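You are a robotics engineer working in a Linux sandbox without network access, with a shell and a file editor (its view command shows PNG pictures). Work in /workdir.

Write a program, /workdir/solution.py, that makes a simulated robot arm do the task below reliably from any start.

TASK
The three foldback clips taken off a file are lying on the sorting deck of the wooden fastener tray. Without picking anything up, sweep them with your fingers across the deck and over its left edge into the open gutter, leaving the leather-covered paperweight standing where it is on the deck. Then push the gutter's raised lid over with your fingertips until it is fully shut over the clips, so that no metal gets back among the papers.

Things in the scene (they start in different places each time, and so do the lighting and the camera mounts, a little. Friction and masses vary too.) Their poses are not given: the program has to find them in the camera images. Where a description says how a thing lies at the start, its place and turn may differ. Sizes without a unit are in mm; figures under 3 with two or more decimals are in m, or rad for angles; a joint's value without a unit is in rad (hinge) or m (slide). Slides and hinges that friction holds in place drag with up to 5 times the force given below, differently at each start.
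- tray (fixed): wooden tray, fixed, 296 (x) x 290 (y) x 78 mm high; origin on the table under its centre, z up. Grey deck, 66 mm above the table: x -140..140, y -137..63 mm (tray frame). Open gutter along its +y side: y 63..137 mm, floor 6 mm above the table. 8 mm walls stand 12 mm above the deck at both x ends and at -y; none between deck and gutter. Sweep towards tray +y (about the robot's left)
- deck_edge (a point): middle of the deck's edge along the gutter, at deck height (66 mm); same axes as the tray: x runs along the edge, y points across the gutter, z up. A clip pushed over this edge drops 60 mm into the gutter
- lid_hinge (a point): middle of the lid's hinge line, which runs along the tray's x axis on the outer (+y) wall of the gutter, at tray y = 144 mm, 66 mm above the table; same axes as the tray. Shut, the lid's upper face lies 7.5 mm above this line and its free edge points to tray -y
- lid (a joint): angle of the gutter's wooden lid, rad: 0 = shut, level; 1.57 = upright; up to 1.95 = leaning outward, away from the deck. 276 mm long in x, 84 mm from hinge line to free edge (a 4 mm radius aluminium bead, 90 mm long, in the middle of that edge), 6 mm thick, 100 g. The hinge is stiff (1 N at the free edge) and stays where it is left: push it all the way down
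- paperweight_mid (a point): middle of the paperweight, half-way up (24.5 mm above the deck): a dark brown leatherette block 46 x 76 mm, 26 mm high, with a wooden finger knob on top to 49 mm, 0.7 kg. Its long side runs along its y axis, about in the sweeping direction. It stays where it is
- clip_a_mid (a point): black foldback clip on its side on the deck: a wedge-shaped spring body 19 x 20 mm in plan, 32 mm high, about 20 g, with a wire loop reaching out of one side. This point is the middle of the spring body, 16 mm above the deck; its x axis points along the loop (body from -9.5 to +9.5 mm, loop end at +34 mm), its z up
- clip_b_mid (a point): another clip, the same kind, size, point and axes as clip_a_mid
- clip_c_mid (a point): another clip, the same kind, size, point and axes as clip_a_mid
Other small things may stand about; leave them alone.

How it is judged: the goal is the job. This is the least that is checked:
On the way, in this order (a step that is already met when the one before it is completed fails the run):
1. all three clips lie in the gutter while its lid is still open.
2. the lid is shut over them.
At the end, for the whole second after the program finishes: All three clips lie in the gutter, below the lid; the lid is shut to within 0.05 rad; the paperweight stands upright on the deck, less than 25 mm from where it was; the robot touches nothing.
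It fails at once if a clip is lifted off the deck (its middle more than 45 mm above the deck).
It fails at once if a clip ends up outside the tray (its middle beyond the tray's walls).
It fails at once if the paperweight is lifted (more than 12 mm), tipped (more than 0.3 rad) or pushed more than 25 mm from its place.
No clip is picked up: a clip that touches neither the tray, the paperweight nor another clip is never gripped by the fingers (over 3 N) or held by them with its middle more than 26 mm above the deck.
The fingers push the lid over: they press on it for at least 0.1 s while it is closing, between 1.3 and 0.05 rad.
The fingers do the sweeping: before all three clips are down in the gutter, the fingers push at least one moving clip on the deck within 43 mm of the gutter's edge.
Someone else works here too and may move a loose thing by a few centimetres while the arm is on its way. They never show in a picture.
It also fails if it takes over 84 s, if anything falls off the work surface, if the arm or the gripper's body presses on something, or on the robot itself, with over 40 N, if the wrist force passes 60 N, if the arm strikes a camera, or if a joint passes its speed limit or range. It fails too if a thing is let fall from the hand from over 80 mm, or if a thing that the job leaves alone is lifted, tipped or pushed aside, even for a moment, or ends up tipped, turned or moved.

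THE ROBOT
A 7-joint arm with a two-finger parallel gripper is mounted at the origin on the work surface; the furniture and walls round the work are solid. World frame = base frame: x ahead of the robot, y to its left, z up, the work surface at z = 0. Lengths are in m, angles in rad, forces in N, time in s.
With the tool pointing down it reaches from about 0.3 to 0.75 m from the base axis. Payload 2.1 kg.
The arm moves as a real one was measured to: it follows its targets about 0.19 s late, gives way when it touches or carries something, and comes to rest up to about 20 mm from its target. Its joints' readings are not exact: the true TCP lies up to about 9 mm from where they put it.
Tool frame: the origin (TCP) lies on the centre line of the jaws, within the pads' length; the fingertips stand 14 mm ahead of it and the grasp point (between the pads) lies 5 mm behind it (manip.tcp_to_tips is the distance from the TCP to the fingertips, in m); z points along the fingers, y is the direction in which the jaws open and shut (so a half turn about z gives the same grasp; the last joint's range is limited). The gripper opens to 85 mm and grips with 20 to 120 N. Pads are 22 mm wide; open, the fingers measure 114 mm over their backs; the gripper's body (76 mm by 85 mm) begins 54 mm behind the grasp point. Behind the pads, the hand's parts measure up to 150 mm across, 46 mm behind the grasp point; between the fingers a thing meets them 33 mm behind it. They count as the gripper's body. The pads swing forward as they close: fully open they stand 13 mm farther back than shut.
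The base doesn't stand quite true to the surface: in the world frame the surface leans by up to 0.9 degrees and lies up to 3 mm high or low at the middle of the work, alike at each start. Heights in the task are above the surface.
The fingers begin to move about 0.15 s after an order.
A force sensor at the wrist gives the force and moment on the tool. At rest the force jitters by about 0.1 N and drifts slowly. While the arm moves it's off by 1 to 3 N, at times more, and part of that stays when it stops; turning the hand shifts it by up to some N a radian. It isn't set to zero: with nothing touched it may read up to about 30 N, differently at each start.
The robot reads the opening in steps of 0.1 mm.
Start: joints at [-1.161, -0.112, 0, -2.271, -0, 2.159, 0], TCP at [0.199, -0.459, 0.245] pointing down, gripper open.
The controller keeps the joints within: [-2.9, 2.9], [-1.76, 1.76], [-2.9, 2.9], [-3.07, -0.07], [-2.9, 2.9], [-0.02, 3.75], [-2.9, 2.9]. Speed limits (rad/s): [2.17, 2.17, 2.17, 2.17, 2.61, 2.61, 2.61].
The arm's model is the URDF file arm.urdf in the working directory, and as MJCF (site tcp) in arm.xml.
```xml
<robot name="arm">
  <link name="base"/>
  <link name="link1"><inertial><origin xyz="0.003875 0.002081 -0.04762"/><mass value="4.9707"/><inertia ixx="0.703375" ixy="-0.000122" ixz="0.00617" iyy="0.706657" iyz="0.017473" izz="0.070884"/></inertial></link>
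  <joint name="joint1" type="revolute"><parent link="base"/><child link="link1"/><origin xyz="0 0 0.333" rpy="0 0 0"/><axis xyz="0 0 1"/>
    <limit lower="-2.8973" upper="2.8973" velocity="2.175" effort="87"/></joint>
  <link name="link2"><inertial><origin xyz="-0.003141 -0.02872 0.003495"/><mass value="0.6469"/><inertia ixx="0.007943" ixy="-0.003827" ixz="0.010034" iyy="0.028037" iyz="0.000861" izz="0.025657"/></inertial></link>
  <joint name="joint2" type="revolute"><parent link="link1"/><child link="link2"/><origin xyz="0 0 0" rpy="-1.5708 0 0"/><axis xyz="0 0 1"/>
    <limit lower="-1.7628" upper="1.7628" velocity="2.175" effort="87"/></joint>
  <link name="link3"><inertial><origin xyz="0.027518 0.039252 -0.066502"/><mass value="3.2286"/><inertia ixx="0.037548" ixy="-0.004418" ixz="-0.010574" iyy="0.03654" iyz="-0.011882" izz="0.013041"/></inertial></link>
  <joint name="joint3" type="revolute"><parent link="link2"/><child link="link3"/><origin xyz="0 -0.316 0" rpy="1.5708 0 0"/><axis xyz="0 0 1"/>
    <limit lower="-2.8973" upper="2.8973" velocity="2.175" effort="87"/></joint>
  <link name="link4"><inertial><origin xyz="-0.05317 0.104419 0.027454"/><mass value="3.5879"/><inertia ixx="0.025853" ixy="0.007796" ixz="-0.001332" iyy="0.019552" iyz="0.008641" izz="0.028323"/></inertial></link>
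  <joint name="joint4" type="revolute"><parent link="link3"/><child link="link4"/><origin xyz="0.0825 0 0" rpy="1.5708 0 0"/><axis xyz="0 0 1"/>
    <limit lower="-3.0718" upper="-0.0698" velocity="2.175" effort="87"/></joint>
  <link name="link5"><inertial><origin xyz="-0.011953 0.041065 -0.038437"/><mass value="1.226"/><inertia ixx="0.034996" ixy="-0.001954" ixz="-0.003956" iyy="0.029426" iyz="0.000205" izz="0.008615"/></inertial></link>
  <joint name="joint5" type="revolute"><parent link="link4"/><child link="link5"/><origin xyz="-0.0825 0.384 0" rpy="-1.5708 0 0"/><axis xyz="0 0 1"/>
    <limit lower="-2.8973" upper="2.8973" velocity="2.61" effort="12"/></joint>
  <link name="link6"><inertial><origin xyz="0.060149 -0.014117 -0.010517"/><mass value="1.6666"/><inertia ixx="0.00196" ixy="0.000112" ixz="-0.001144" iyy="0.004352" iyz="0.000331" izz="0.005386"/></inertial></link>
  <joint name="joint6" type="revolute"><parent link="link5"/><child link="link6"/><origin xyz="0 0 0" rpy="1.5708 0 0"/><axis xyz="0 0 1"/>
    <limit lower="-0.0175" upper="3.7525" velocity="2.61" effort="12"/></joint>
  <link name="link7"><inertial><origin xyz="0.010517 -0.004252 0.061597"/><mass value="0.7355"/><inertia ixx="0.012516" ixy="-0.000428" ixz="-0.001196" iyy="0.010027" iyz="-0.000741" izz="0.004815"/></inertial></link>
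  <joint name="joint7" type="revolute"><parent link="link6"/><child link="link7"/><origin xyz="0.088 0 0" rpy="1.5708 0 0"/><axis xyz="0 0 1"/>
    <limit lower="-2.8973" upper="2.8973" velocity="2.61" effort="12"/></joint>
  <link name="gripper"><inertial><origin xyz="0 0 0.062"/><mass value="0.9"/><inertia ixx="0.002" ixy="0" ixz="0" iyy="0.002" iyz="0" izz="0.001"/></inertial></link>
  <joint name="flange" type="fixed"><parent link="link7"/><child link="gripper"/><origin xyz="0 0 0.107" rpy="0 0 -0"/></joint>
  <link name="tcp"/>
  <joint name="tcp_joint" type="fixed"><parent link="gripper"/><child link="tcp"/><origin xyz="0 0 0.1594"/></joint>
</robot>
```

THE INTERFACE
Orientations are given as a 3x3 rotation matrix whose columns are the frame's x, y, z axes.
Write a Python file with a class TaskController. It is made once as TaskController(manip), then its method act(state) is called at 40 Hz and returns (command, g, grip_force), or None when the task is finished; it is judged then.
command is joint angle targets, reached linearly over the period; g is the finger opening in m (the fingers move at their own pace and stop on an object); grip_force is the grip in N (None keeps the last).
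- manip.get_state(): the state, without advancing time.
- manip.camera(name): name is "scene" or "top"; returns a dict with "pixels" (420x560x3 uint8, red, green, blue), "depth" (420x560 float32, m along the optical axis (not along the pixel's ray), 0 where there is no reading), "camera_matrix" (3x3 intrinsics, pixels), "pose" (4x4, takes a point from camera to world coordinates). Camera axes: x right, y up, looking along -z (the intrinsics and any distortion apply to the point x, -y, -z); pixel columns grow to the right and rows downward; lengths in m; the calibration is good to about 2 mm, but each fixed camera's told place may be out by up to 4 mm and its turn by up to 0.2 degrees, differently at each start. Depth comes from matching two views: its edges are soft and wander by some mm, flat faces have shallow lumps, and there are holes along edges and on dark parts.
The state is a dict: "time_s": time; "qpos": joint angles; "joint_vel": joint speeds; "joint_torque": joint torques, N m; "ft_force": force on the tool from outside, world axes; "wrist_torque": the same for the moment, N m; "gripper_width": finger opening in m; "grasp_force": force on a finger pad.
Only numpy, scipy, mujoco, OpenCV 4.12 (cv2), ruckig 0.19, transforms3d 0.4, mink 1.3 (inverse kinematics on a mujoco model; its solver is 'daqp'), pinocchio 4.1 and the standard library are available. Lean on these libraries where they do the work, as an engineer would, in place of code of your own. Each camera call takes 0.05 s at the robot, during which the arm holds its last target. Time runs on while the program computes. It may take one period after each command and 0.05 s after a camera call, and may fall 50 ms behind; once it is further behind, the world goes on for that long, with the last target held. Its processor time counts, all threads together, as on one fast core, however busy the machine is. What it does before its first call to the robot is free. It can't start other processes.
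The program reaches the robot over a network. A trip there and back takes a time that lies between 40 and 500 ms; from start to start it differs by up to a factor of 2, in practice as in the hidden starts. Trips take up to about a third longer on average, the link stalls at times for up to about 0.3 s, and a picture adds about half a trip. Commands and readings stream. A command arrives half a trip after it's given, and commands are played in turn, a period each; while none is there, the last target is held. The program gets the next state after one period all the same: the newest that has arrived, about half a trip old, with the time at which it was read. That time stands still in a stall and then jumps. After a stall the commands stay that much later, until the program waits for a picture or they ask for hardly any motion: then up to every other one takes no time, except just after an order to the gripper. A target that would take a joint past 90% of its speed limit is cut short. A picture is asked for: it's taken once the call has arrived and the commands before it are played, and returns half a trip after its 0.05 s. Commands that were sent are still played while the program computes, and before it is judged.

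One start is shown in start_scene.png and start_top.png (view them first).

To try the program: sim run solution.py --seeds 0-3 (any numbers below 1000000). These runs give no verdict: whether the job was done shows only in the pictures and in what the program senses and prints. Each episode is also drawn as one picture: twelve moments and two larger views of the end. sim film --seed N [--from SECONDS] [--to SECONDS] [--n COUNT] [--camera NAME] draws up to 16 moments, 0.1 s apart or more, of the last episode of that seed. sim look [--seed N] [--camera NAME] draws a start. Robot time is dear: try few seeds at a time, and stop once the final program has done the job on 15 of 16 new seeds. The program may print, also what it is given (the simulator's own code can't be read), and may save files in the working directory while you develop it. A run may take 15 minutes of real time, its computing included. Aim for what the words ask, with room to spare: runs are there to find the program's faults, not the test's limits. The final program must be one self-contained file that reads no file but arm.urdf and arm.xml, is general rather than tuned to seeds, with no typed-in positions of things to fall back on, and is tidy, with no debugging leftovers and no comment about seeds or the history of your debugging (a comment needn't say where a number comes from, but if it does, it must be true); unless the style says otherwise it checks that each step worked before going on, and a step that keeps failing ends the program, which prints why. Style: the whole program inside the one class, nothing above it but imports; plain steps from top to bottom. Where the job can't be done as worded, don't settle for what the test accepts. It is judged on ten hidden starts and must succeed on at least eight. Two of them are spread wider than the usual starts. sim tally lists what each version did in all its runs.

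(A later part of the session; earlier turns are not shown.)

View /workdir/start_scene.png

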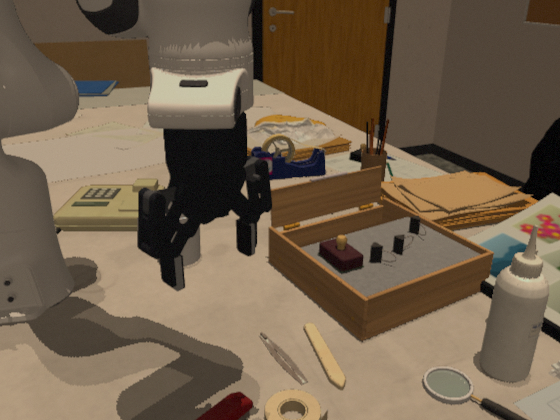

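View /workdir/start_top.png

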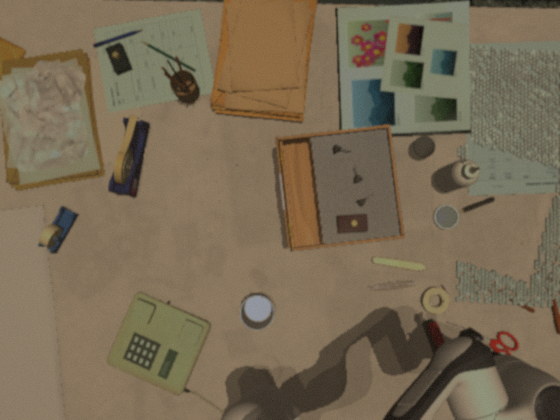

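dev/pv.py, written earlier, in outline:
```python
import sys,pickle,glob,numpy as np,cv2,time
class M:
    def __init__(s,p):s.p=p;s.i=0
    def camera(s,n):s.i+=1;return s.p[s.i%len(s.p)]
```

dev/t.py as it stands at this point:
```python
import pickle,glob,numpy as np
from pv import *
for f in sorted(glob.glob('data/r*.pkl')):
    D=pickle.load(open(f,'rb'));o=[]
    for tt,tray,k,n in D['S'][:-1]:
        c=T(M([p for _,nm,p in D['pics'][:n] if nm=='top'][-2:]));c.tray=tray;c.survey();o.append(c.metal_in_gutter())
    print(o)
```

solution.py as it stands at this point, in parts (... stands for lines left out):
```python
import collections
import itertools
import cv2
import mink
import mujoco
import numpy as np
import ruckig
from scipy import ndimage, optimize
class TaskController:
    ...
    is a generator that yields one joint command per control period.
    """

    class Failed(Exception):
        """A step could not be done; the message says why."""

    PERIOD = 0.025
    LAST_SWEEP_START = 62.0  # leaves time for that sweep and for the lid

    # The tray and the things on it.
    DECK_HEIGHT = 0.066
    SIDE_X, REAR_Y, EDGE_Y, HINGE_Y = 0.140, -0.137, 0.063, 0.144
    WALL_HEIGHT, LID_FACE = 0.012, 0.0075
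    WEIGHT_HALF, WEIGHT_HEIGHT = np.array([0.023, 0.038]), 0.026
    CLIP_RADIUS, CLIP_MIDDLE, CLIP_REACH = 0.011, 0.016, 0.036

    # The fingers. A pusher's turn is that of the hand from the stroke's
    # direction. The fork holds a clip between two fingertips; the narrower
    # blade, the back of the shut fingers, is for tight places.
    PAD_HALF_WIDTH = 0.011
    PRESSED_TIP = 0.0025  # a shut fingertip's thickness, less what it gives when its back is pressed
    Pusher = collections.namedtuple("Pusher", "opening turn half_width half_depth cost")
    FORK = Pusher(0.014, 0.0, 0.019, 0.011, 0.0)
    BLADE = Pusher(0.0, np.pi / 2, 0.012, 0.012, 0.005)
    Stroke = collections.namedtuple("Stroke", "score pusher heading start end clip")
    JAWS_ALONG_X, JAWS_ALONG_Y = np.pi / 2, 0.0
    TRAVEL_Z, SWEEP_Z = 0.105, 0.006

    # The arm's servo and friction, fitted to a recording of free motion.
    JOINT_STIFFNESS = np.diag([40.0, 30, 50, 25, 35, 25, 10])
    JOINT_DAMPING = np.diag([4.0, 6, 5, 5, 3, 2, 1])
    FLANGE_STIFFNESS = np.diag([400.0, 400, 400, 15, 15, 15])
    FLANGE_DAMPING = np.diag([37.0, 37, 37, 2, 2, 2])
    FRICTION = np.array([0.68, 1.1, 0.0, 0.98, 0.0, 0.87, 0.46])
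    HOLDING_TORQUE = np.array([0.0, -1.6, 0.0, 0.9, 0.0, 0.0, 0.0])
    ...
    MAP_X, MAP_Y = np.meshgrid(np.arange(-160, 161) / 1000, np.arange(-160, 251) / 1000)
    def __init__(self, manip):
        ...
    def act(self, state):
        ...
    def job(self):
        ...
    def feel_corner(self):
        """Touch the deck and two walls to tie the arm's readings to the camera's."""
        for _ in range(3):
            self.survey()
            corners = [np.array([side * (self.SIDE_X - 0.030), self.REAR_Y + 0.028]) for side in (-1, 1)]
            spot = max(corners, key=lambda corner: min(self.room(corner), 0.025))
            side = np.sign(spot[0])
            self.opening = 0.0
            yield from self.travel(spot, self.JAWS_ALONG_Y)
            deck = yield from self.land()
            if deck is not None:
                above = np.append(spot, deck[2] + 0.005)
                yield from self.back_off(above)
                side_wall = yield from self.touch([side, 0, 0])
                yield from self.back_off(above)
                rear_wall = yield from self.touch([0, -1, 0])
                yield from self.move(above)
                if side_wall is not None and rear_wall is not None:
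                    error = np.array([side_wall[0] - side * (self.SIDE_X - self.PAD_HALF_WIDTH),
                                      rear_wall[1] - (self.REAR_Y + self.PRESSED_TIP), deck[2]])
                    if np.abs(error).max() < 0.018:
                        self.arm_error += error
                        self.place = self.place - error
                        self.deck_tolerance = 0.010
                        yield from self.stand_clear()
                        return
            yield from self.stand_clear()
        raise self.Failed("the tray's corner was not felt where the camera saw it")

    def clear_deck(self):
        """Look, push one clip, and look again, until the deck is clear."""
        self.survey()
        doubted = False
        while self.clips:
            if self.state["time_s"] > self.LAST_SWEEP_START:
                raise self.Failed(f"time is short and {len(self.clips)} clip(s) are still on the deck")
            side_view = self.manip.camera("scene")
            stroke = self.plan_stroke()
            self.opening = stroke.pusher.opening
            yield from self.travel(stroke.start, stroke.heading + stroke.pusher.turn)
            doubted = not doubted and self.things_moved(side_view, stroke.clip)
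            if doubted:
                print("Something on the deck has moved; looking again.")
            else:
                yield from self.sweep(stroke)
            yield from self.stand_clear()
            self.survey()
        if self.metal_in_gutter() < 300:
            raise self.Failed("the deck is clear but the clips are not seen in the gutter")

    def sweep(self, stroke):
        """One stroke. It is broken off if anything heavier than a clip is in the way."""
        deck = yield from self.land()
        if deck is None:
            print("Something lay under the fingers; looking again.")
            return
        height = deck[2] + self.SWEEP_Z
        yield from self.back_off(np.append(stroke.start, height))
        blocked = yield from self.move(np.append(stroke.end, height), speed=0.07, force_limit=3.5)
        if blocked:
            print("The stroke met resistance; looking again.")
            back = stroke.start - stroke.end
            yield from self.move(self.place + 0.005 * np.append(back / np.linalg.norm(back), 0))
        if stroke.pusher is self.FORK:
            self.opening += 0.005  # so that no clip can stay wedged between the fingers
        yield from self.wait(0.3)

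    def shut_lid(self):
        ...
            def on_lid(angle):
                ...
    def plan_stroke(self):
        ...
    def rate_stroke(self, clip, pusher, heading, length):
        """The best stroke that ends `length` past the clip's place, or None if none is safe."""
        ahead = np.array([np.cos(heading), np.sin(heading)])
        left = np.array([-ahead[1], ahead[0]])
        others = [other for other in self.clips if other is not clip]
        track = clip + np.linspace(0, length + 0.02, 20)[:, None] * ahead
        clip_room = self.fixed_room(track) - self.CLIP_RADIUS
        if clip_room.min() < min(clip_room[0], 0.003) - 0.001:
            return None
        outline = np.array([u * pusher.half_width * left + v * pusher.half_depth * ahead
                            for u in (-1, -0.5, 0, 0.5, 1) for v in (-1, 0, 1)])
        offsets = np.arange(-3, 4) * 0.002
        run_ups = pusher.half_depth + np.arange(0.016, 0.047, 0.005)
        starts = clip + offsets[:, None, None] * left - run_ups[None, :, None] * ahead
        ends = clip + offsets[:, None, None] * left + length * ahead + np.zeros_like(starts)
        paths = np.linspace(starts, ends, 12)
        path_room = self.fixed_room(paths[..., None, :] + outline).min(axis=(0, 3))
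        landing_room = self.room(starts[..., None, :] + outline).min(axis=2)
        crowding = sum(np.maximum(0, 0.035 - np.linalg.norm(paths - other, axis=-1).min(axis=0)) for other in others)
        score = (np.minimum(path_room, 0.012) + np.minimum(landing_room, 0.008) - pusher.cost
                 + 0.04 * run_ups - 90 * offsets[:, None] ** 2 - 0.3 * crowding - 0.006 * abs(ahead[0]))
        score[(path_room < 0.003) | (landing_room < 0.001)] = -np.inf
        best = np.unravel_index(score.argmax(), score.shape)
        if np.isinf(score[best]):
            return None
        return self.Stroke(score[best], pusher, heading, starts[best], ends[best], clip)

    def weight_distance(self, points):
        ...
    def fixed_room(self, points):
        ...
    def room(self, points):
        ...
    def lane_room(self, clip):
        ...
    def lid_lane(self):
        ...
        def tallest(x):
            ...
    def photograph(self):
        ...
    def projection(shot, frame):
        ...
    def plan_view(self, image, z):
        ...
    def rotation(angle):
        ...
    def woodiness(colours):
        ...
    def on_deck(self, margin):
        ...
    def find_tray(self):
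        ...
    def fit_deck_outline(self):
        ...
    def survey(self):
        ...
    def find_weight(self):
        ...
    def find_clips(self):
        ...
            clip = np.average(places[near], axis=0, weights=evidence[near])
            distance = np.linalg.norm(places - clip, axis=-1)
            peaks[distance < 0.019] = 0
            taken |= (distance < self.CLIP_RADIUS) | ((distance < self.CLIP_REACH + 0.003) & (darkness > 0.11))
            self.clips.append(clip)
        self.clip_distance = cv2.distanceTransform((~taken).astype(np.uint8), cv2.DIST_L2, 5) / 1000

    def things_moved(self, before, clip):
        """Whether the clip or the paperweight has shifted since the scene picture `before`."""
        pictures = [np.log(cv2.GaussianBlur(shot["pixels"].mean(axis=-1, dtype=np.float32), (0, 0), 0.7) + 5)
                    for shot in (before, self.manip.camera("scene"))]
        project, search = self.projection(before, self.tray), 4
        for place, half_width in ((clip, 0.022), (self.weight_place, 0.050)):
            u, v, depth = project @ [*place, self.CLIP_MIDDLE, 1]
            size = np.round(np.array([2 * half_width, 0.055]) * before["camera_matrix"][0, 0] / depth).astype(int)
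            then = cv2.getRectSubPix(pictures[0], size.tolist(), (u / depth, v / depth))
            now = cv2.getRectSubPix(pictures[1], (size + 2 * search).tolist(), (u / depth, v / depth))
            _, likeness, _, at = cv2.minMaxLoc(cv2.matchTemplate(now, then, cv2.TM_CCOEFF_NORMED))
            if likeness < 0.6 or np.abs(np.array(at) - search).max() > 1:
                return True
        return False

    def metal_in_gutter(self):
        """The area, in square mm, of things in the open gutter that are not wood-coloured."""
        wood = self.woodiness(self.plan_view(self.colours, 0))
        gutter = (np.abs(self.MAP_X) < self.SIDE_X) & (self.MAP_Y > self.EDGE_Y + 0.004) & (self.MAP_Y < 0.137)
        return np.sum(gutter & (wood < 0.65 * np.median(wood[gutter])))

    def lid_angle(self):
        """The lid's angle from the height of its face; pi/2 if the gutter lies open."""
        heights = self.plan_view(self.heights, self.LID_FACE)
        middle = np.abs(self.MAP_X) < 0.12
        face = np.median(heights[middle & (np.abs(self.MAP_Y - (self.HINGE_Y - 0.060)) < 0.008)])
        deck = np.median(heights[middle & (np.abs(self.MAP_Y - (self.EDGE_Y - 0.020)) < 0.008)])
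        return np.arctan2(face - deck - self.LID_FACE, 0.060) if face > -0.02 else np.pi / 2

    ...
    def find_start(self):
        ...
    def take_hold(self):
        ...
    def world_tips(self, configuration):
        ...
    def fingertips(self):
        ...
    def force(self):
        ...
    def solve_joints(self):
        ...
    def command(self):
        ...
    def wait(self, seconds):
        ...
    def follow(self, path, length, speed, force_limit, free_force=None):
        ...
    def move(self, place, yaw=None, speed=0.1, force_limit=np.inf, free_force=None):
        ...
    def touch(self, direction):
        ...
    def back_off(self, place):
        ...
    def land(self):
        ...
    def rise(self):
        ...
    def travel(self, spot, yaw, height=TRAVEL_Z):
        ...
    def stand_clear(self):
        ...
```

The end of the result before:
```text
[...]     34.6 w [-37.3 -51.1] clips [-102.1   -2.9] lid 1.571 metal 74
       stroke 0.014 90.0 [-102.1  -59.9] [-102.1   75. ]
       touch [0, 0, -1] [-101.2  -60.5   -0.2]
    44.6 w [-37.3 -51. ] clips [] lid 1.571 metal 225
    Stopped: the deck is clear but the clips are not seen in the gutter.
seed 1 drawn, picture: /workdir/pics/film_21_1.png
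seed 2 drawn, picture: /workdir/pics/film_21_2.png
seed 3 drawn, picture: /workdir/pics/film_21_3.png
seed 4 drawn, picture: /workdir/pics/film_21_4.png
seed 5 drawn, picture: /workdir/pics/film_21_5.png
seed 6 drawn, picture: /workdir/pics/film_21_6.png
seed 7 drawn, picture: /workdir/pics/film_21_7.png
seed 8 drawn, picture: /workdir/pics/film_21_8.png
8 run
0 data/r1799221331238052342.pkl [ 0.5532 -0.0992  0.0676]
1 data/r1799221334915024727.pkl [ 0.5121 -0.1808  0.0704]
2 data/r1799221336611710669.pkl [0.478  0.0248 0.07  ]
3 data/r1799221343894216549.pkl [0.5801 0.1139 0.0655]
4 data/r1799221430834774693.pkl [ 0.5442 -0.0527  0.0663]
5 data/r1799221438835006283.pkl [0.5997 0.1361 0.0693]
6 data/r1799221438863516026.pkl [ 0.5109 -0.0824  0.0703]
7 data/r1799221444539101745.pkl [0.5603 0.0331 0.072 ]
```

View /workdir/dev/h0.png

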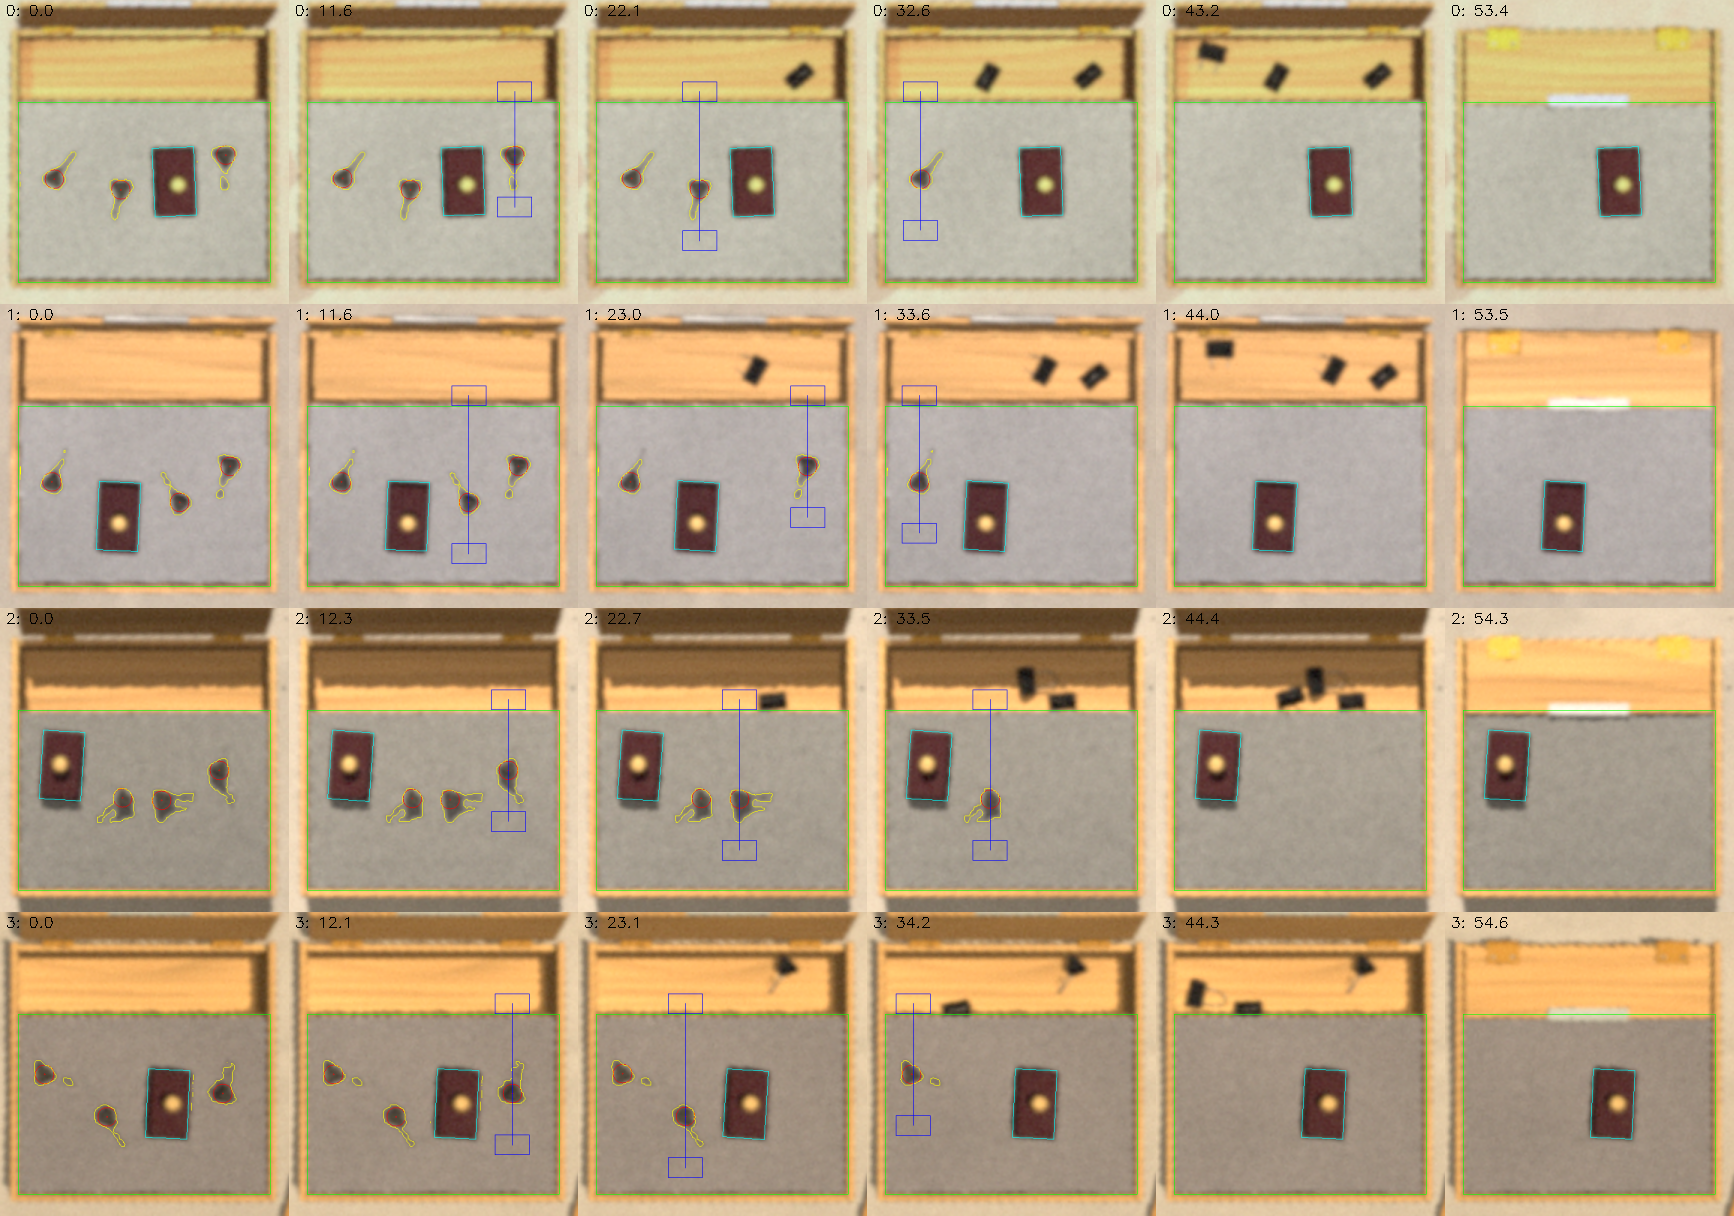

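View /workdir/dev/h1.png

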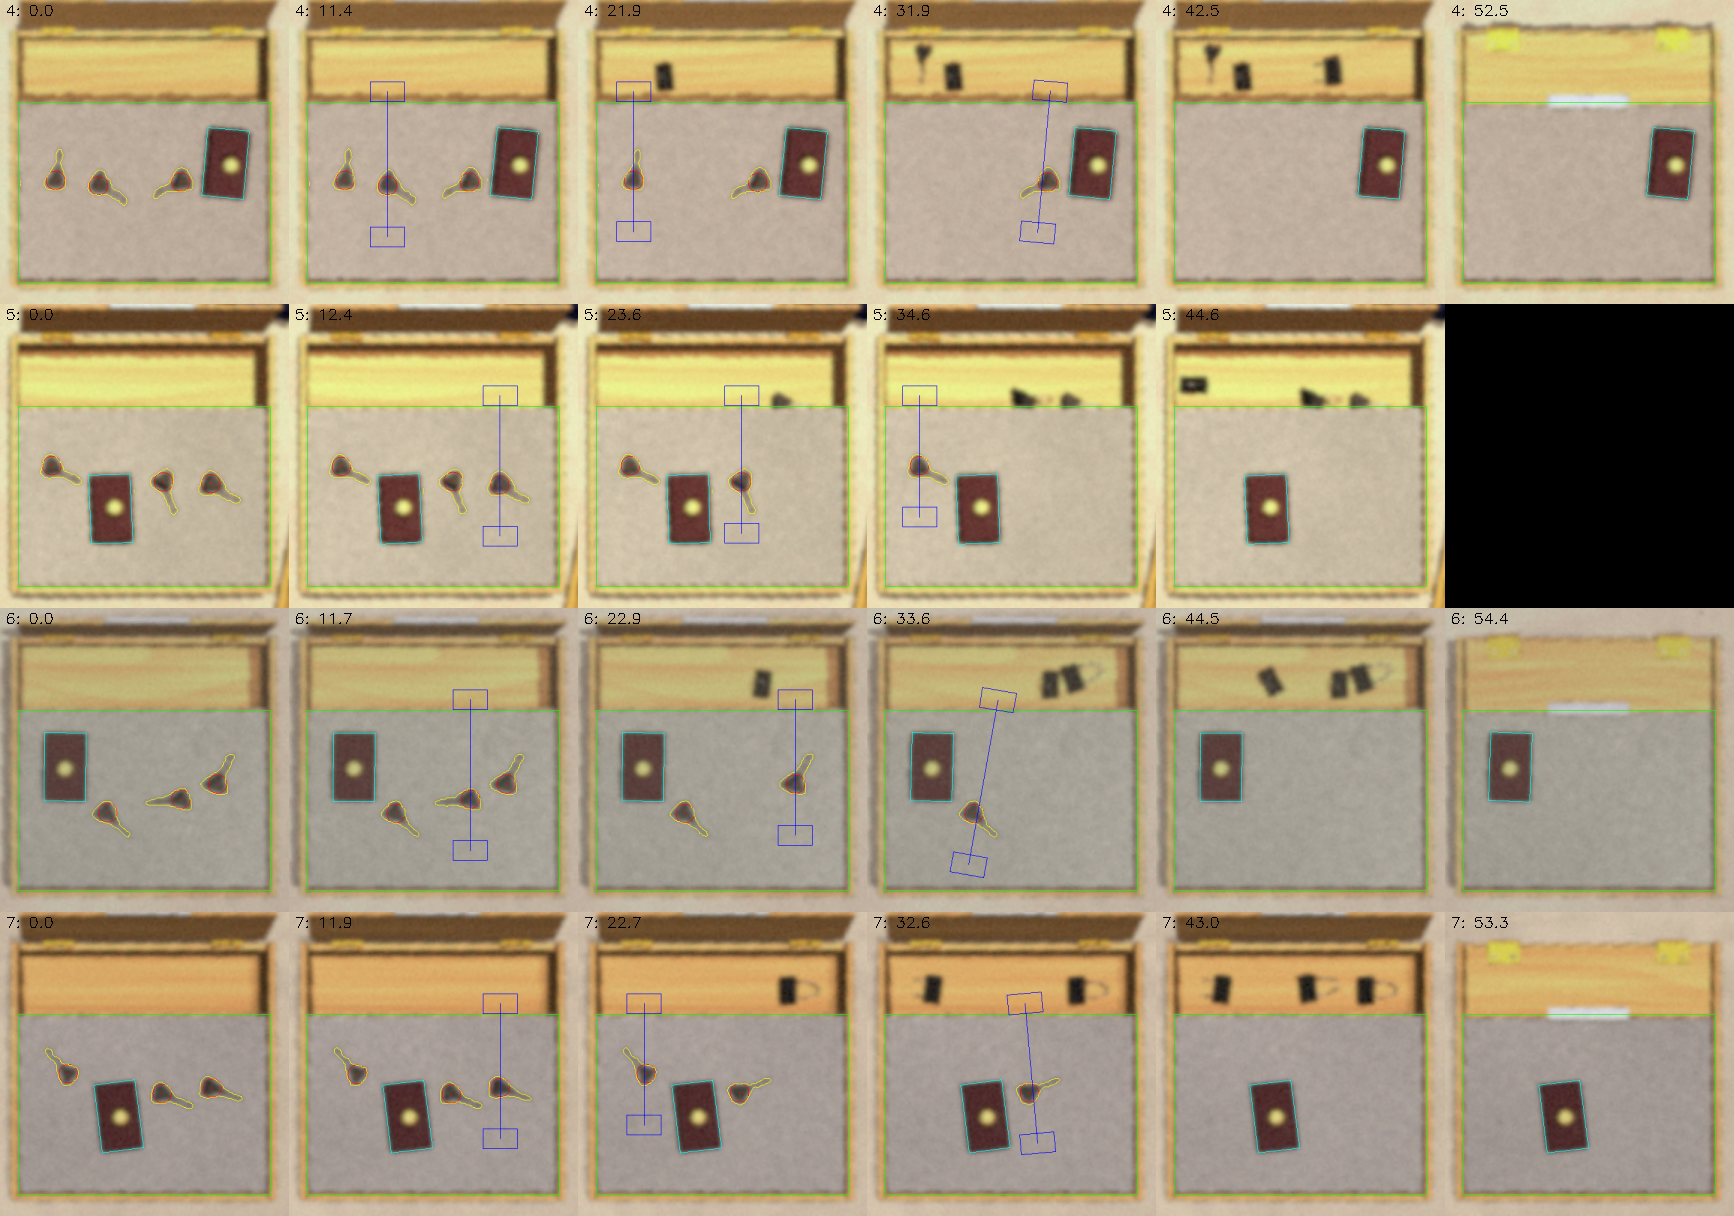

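```bash
cd /workdir; python - <<'E'
s=open('solution.py').read()
def R(a,b):
    global s
    assert s.count(a)==1,a
    s=s.replace(a,b)
R("    PAD_HALF_WIDTH = 0.011\n    PRESSED_TIP = 0.0025  # a shut fingertip's thickness, less what it gives when its back is pressed\n","    PAD_HALF_WIDTH, TIP_THICKNESS = 0.011, 0.012\n")
R("self.PRESSED_TIP","self.TIP_THICKNESS")
R("0.0, 0.019, 0.011, 0.0)","0.0, 0.021, 0.011, 0.0)")
R("np.pi / 2, 0.012, 0.012, 0.005)","np.pi / 2, 0.0125, 0.014, 0.006)")
R("LAST_SWEEP_START = 62.0","LAST_SWEEP_START = 61.0")
R('''        """Touch the deck and two walls to tie the arm's readings to the camera's."""
''','''        """Touch the deck and two walls to tie the arm's readings to the camera's.

        The side wall sets the aim of every stroke, so it is felt with the pads'
        rigid edge: the fingers' backs give when pressed.
        """
''')
R("        doubted = False\n","        empty_gutter = self.gutter_shade()\n        doubted = False\n")
R("if self.metal_in_gutter() < 300:","if np.sum(self.gutter_shade() < 0.65 * empty_gutter) < 100:")
a=s.index('    def metal_in_gutter');b=s.index("    def lid_angle")
s=s[:a]+'''    def gutter_shade(self):
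        """The brightness of each square millimetre of the gutter's opening."""
        gutter = (np.abs(self.MAP_X) < self.SIDE_X) & (self.MAP_Y > self.EDGE_Y) & (self.MAP_Y < self.HINGE_Y)
        return self.plan_view(self.colours, 0)[gutter].mean(axis=-1)

'''+s[b:]
open('solution.py','w').write(s)
w=open('dev/wrap.txt').read()
w=w.replace(",'metal',s.metal_in_gutter() if s.lid_angle()>1 else 0)",")")
open('dev/wrap.txt','w').write(w)
E
cat > dev/t.py <<'E'
import pickle,glob,numpy as np,cv2
from pv import *
from scipy.ndimage import uniform_filter1d as uf
np.set_printoptions(precision=2,linewidth=200)
mt=cv2.minMaxLoc;log=[]
def spy(a):r=mt(a);log.append((round(r[1],2),r[3]));return r
ims=[]
for f in sorted(glob.glob('data/r*.pkl')):
    D=pickle.load(open(f,'rb'));o=[];L=D['L'];print(f)
    for i,(tt,tray,k,n) in enumerate(D['S']):
        c=T(M([p for _,nm,p in D['pics'][:n] if nm=='top'][-2:]));c.tray=tray;c.survey()
        if i==1:e=c.gutter_shade()
        if i>1 and c.lid_angle()>1:o.append(int((c.gutter_shade()<.65*e).sum()))
        if k:
            a,b=D['pics'][n][2],D['pics'][n+1][2];c.manip=M([b]);log.clear();cv2.minMaxLoc=spy;c.things_moved(a,k[-1]);cv2.minMaxLoc=mt
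            P=c.projection(a,tray);u,v,w=P@[0,-.03,.03,1];u,v=int(u/w),int(v/w);ims.append(b['pixels'][v-70:v+50,u-100:u+100,::-1])
            m=np.nonzero((L[:,0]>tt)&(L[:,0]<tt+10)&(L[:,3]<.012)&(L[:,2]>k[3][1]+.002)&(L[:,2]<.074)&(abs(np.gradient(L[:,2]))>1e-4))[0]
            F=uf(L[:,13:16],4,axis=0);d=k[4]-k[3];d/=np.linalg.norm(d)
            print('  ',log,'F %.1f'%np.linalg.norm(F[m]-F[m[0]-4],axis=1).max(),'xtrack %.1f'%(1e3*abs((L[m,4:6]-k[3])@[d[1],-d[0]]).max()),'z',1e3*np.array([(L[m,6]-L[m,3]).min(),(L[m,6]-L[m,3]).max()]),'grasp %.1f'%L[m,17].max())
    print('  gutter',o,'lid tip z %.1f'%(1e3*L[L[:,0]>L[-1,0]-6,6].min()))
cv2.imwrite('dev/q.png',cv2.resize(np.vstack([np.hstack(ims[i:i+6]) for i in range(0,24,6)]),None,fx=1.6,fy=1.6))
E
python dev/t.py
```

View /workdir/dev/q.png

View /workdir/dev/p4.png

```text
data/r1799221331238052342.pkl
   [(0.96, (4, 4)), (0.92, (4, 4))] F 0.7 xtrack 0.9 z [-2.04  1.1 ] grasp 0.0
   [(0.99, (4, 4)), (0.99, (4, 4))] F 1.1 xtrack 0.5 z [-0.52  0.99] grasp 0.1
   [(1.0, (4, 4)), (1.0, (4, 4))] F 0.7 xtrack 0.7 z [-0.85  0.33] grasp 0.2
  gutter [544, 1079, 1648] lid tip z 6.4
data/r1799221334915024727.pkl
   [(0.88, (4, 4)), (0.86, (4, 3))] F 0.8 xtrack 0.4 z [-1.58  0.18] grasp 0.1
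   [(0.84, (4, 4)), (0.87, (4, 4))] F 0.6 xtrack 1.3 z [-1.45  0.1 ] grasp 0.1
   [(0.85, (4, 4)), (0.92, (4, 4))] F 0.7 xtrack 0.6 z [-0.07  1.99] grasp 0.1
  gutter [545, 1077, 1650] lid tip z 5.1
data/r1799221336611710669.pkl
   [(1.0, (4, 4)), (1.0, (4, 4))] F 0.9 xtrack 0.4 z [-0.87  0.05] grasp 0.1
   [(1.0, (4, 4)), (1.0, (4, 4))] F 0.9 xtrack 0.7 z [-0.19  1.55] grasp 0.1
   [(1.0, (4, 4)), (1.0, (4, 4))] F 0.6 xtrack 0.8 z [-0.47  1.5 ] grasp 0.0
  gutter [560, 1217, 1795] lid tip z 6.5
data/r1799221343894216549.pkl
   [(0.92, (4, 4)), (0.89, (4, 4))] F 0.6 xtrack 0.9 z [-2.09  1.28] grasp 0.1
   [(0.87, (4, 4)), (0.98, (4, 4))] F 0.6 xtrack 0.4 z [-0.53  0.94] grasp 0.0
   [(0.89, (4, 4)), (1.0, (4, 4))] F 1.0 xtrack 3.1 z [-3.34  4.38] grasp 0.1
  gutter [401, 834, 1417] lid tip z 5.5
data/r1799221430834774693.pkl
   [(0.92, (4, 4)), (1.0, (4, 4))] F 0.7 xtrack 0.5 z [-0.82  0.53] grasp 0.1
   [(0.9, (4, 4)), (1.0, (4, 4))] F 0.9 xtrack 0.7 z [-0.47  0.97] grasp 0.0
   [(0.95, (4, 4)), (0.94, (4, 4))] F 0.7 xtrack 0.7 z [-1.25  1.21] grasp 0.0
  gutter [555, 809, 1378] lid tip z 6.2
data/r1799221438835006283.pkl
   [(0.89, (4, 4)), (0.92, (4, 4))] F 0.7 xtrack 0.8 z [-2.03  0.26] grasp 0.0
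   [(0.96, (4, 4)), (0.9, (4, 4))] F 0.8 xtrack 0.3 z [-0.74  0.32] grasp 0.1
   [(0.93, (4, 4)), (0.97, (4, 4))] F 0.8 xtrack 0.7 z [-0.42  1.2 ] grasp 0.1
  gutter [246, 686, 1228] lid tip z -0.2
data/r1799221438863516026.pkl
   [(0.98, (4, 4)), (0.94, (4, 4))] F 0.7 xtrack 0.5 z [-1.24  0.01] grasp 0.1
   [(0.97, (4, 4)), (0.93, (4, 4))] F 0.7 xtrack 0.8 z [-1.14 -0.1 ] grasp 0.1
   [(1.0, (4, 4)), (0.98, (4, 4))] F 0.7 xtrack 0.7 z [-0.2  1.7] grasp 0.2
  gutter [509, 1082, 1588] lid tip z 5.9
data/r1799221444539101745.pkl
   [(0.92, (4, 4)), (0.89, (4, 4))] F 0.7 xtrack 0.3 z [-1.92 -0.12] grasp 0.0
   [(0.92, (4, 4)), (0.94, (4, 4))] F 1.0 xtrack 0.6 z [0.06 2.21] grasp 0.1
   [(0.89, (4, 3)), (0.84, (4, 4))] F 0.8 xtrack 0.8 z [-1.18  0.69] grasp 0.2
  gutter [604, 1180, 1750] lid tip z 6.4
```

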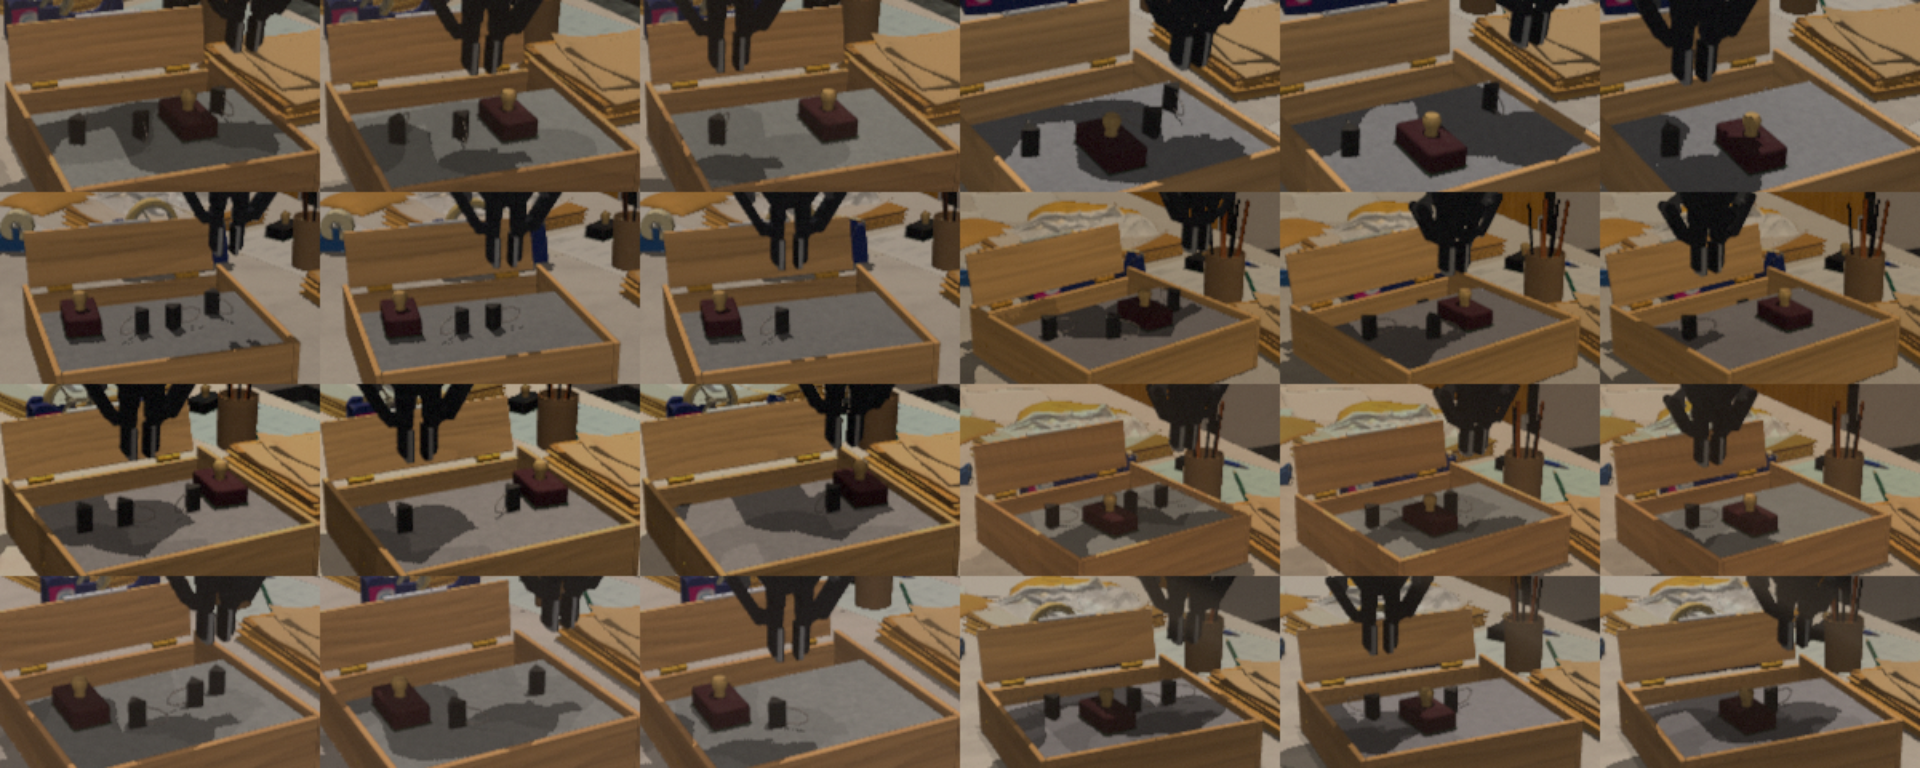

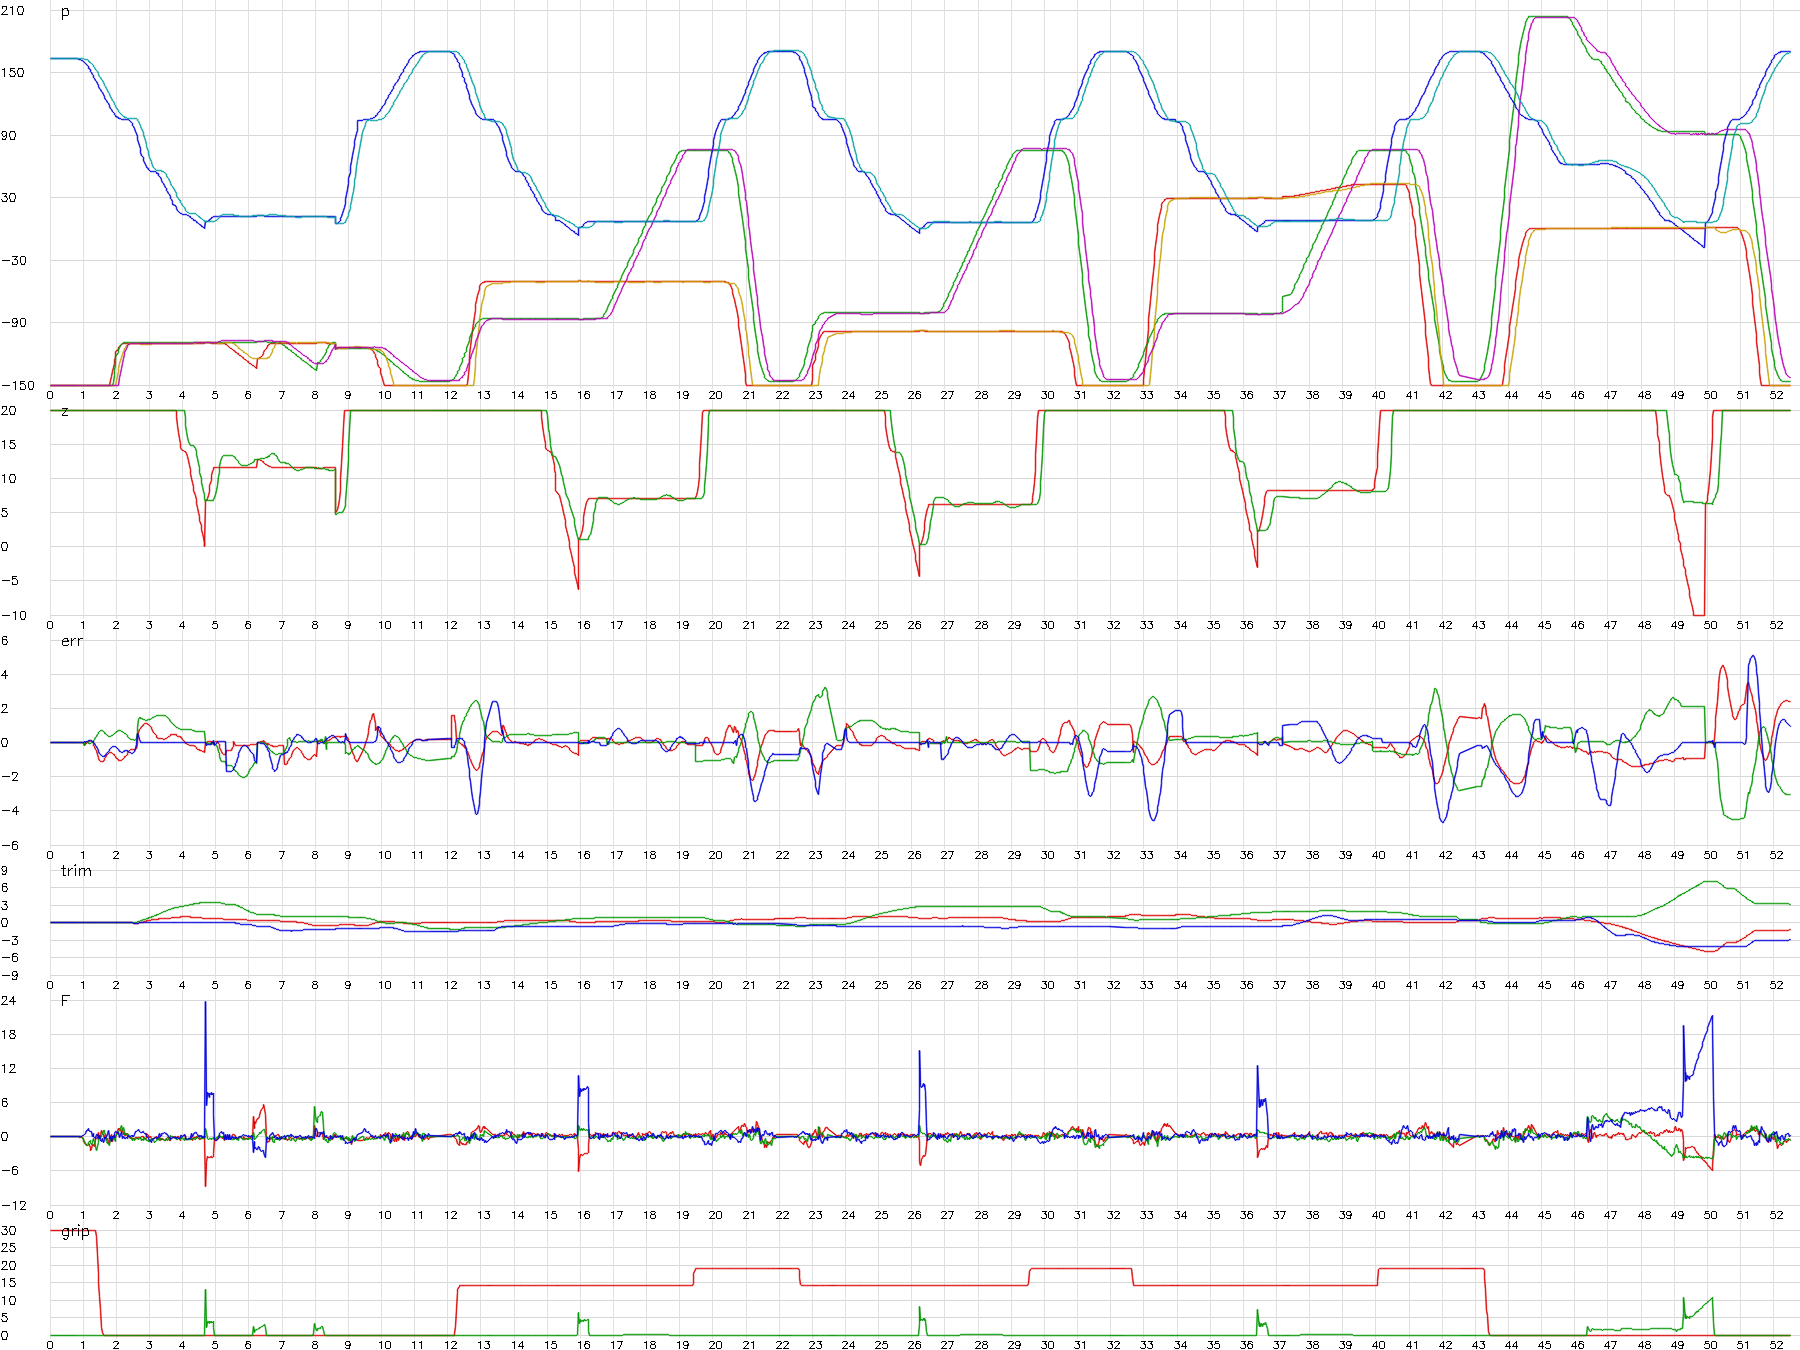

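```bash
cd /workdir; python - <<'E'
s=open('solution.py').read()
def R(a,b):
    global s
    assert s.count(a)==1,a
    s=s.replace(a,b)
R("force_limit=3.5","force_limit=2.5")
R("empty_gutter) < 100:","empty_gutter) < 300:")
R("deck[2] + 0.005)","deck[2] + 0.004)")
R("self.things_moved(side_view, stroke.clip)","self.things_moved(side_view)")
R("def things_moved(self, before, clip):","def things_moved(self, before):")
R("Whether the clip or","Whether a clip or")
R("in ((clip, 0.022), (self.weight_place, 0.050)):","in [(clip, 0.022) for clip in self.clips] + [(self.weight_place, 0.050)]:")
R("likeness < 0.6","likeness < 0.68")
R('"score pusher heading start end clip"','"score pusher heading start end"')
R("ends[best], clip)","ends[best])")
open('solution.py','w').write(s)
E
cat > dev/pl.py <<'E'
import pickle,glob,numpy as np,cv2,collections
from pv import *
r=np.random.default_rng(0);cs=[]
mt=cv2.minMaxLoc;log=[]
def spy(a):q=mt(a);log.append((q[1],abs(np.array(q[3])-4).max()));return q
for f in sorted(glob.glob('data/r*.pkl')):
    D=pickle.load(open(f,'rb'))
    for i,(tt,tray,k,n) in enumerate(D['S']):
        if not k:continue
        c=T(M([p for _,nm,p in D['pics'][:n] if nm=='top'][-2:]));c.tray=tray;c.survey()
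        if i==1:cs.append((c,c.weight_place.copy(),np.array(c.clips)))
        a,b=D['pics'][n][2],D['pics'][n+1][2];c.manip=M([b]);cv2.minMaxLoc=spy;assert not c.things_moved(a);cv2.minMaxLoc=mt
        if i==1 and len(D['pics'])>n+5:
            cv2.minMaxLoc=lambda a:mt(a);c.manip=M([D['pics'][n+5][2]]);print('clip gone ->',c.things_moved(a),end='; ');cv2.minMaxLoc=mt
print(np.min(log,0),np.max(log,0))
res=collections.Counter();G=np.stack([T.MAP_X,T.MAP_Y],-1)
def occ(c,th):
    t=np.zeros(G.shape[:2],'u1');px=lambda p:tuple(int(v) for v in p*1000+160)
    for k,a in zip(c.clips,th):cv2.circle(t,px(k),12,1,-1);cv2.line(t,px(k),px(k+.037*np.array([np.cos(a),np.sin(a)])),1,5)
    c.clip_distance=cv2.distanceTransform(1-t,cv2.DIST_L2,5)/1000
n=0
while n<150:
    c,w,K=cs[r.integers(len(cs))];K=K.copy();c.weight_place=w.copy();a=r.uniform(0,6.3);d=r.uniform(.02,.045)*np.array([np.cos(a),np.sin(a)]);j=r.integers(4)
    if j==3:c.weight_place+=d
    else:K[j]+=d
    th=r.uniform(0,6.3,3);tips=K+.034*np.c_[np.cos(th),np.sin(th)]
    if c.fixed_room(K).min()<.012 or c.fixed_room(tips).min()<.002 or abs(c.weight_place[0])>.113 or c.weight_place[1]>.025 or min(np.linalg.norm(K[i]-K[i-1]) for i in range(3))<.028:continue
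    n+=1;c.clips=list(K);th=list(th);seq=''
    while c.clips and len(seq)<6:
        occ(c,th)
        try:s=c.plan_stroke()
        except T.Failed:seq+='X';print('fail',c.weight_place,c.clips,th);break
        ah=np.array([np.cos(s.heading),np.sin(s.heading)]);i=int(np.argmin([abs(np.cross(np.r_[ah,0],np.r_[k-s.start,0])[2])+(1 if (k-s.start)@ah<0 else 0) for k in c.clips]))
        if s.end[1]>.07:c.clips.pop(i);th.pop(i);seq+='F' if s.pusher is T.FORK else 'B'
        else:c.clips[i]=s.end+.019*ah;th[i]=s.heading+r.uniform(1.5,4.7);seq+='n'
    res[''.join(sorted(seq))]+=1
print(res)
E
python dev/pl.py
```

```text
clip gone -> True; clip gone -> True; clip gone -> True; clip gone -> True; clip gone -> True; clip gone -> True; clip gone -> True; clip gone -> True; [0.8361 0.    ] [0.9992 1.    ]
Counter({'FFF': 111, 'BFF': 37, 'FFFn': 2})
```

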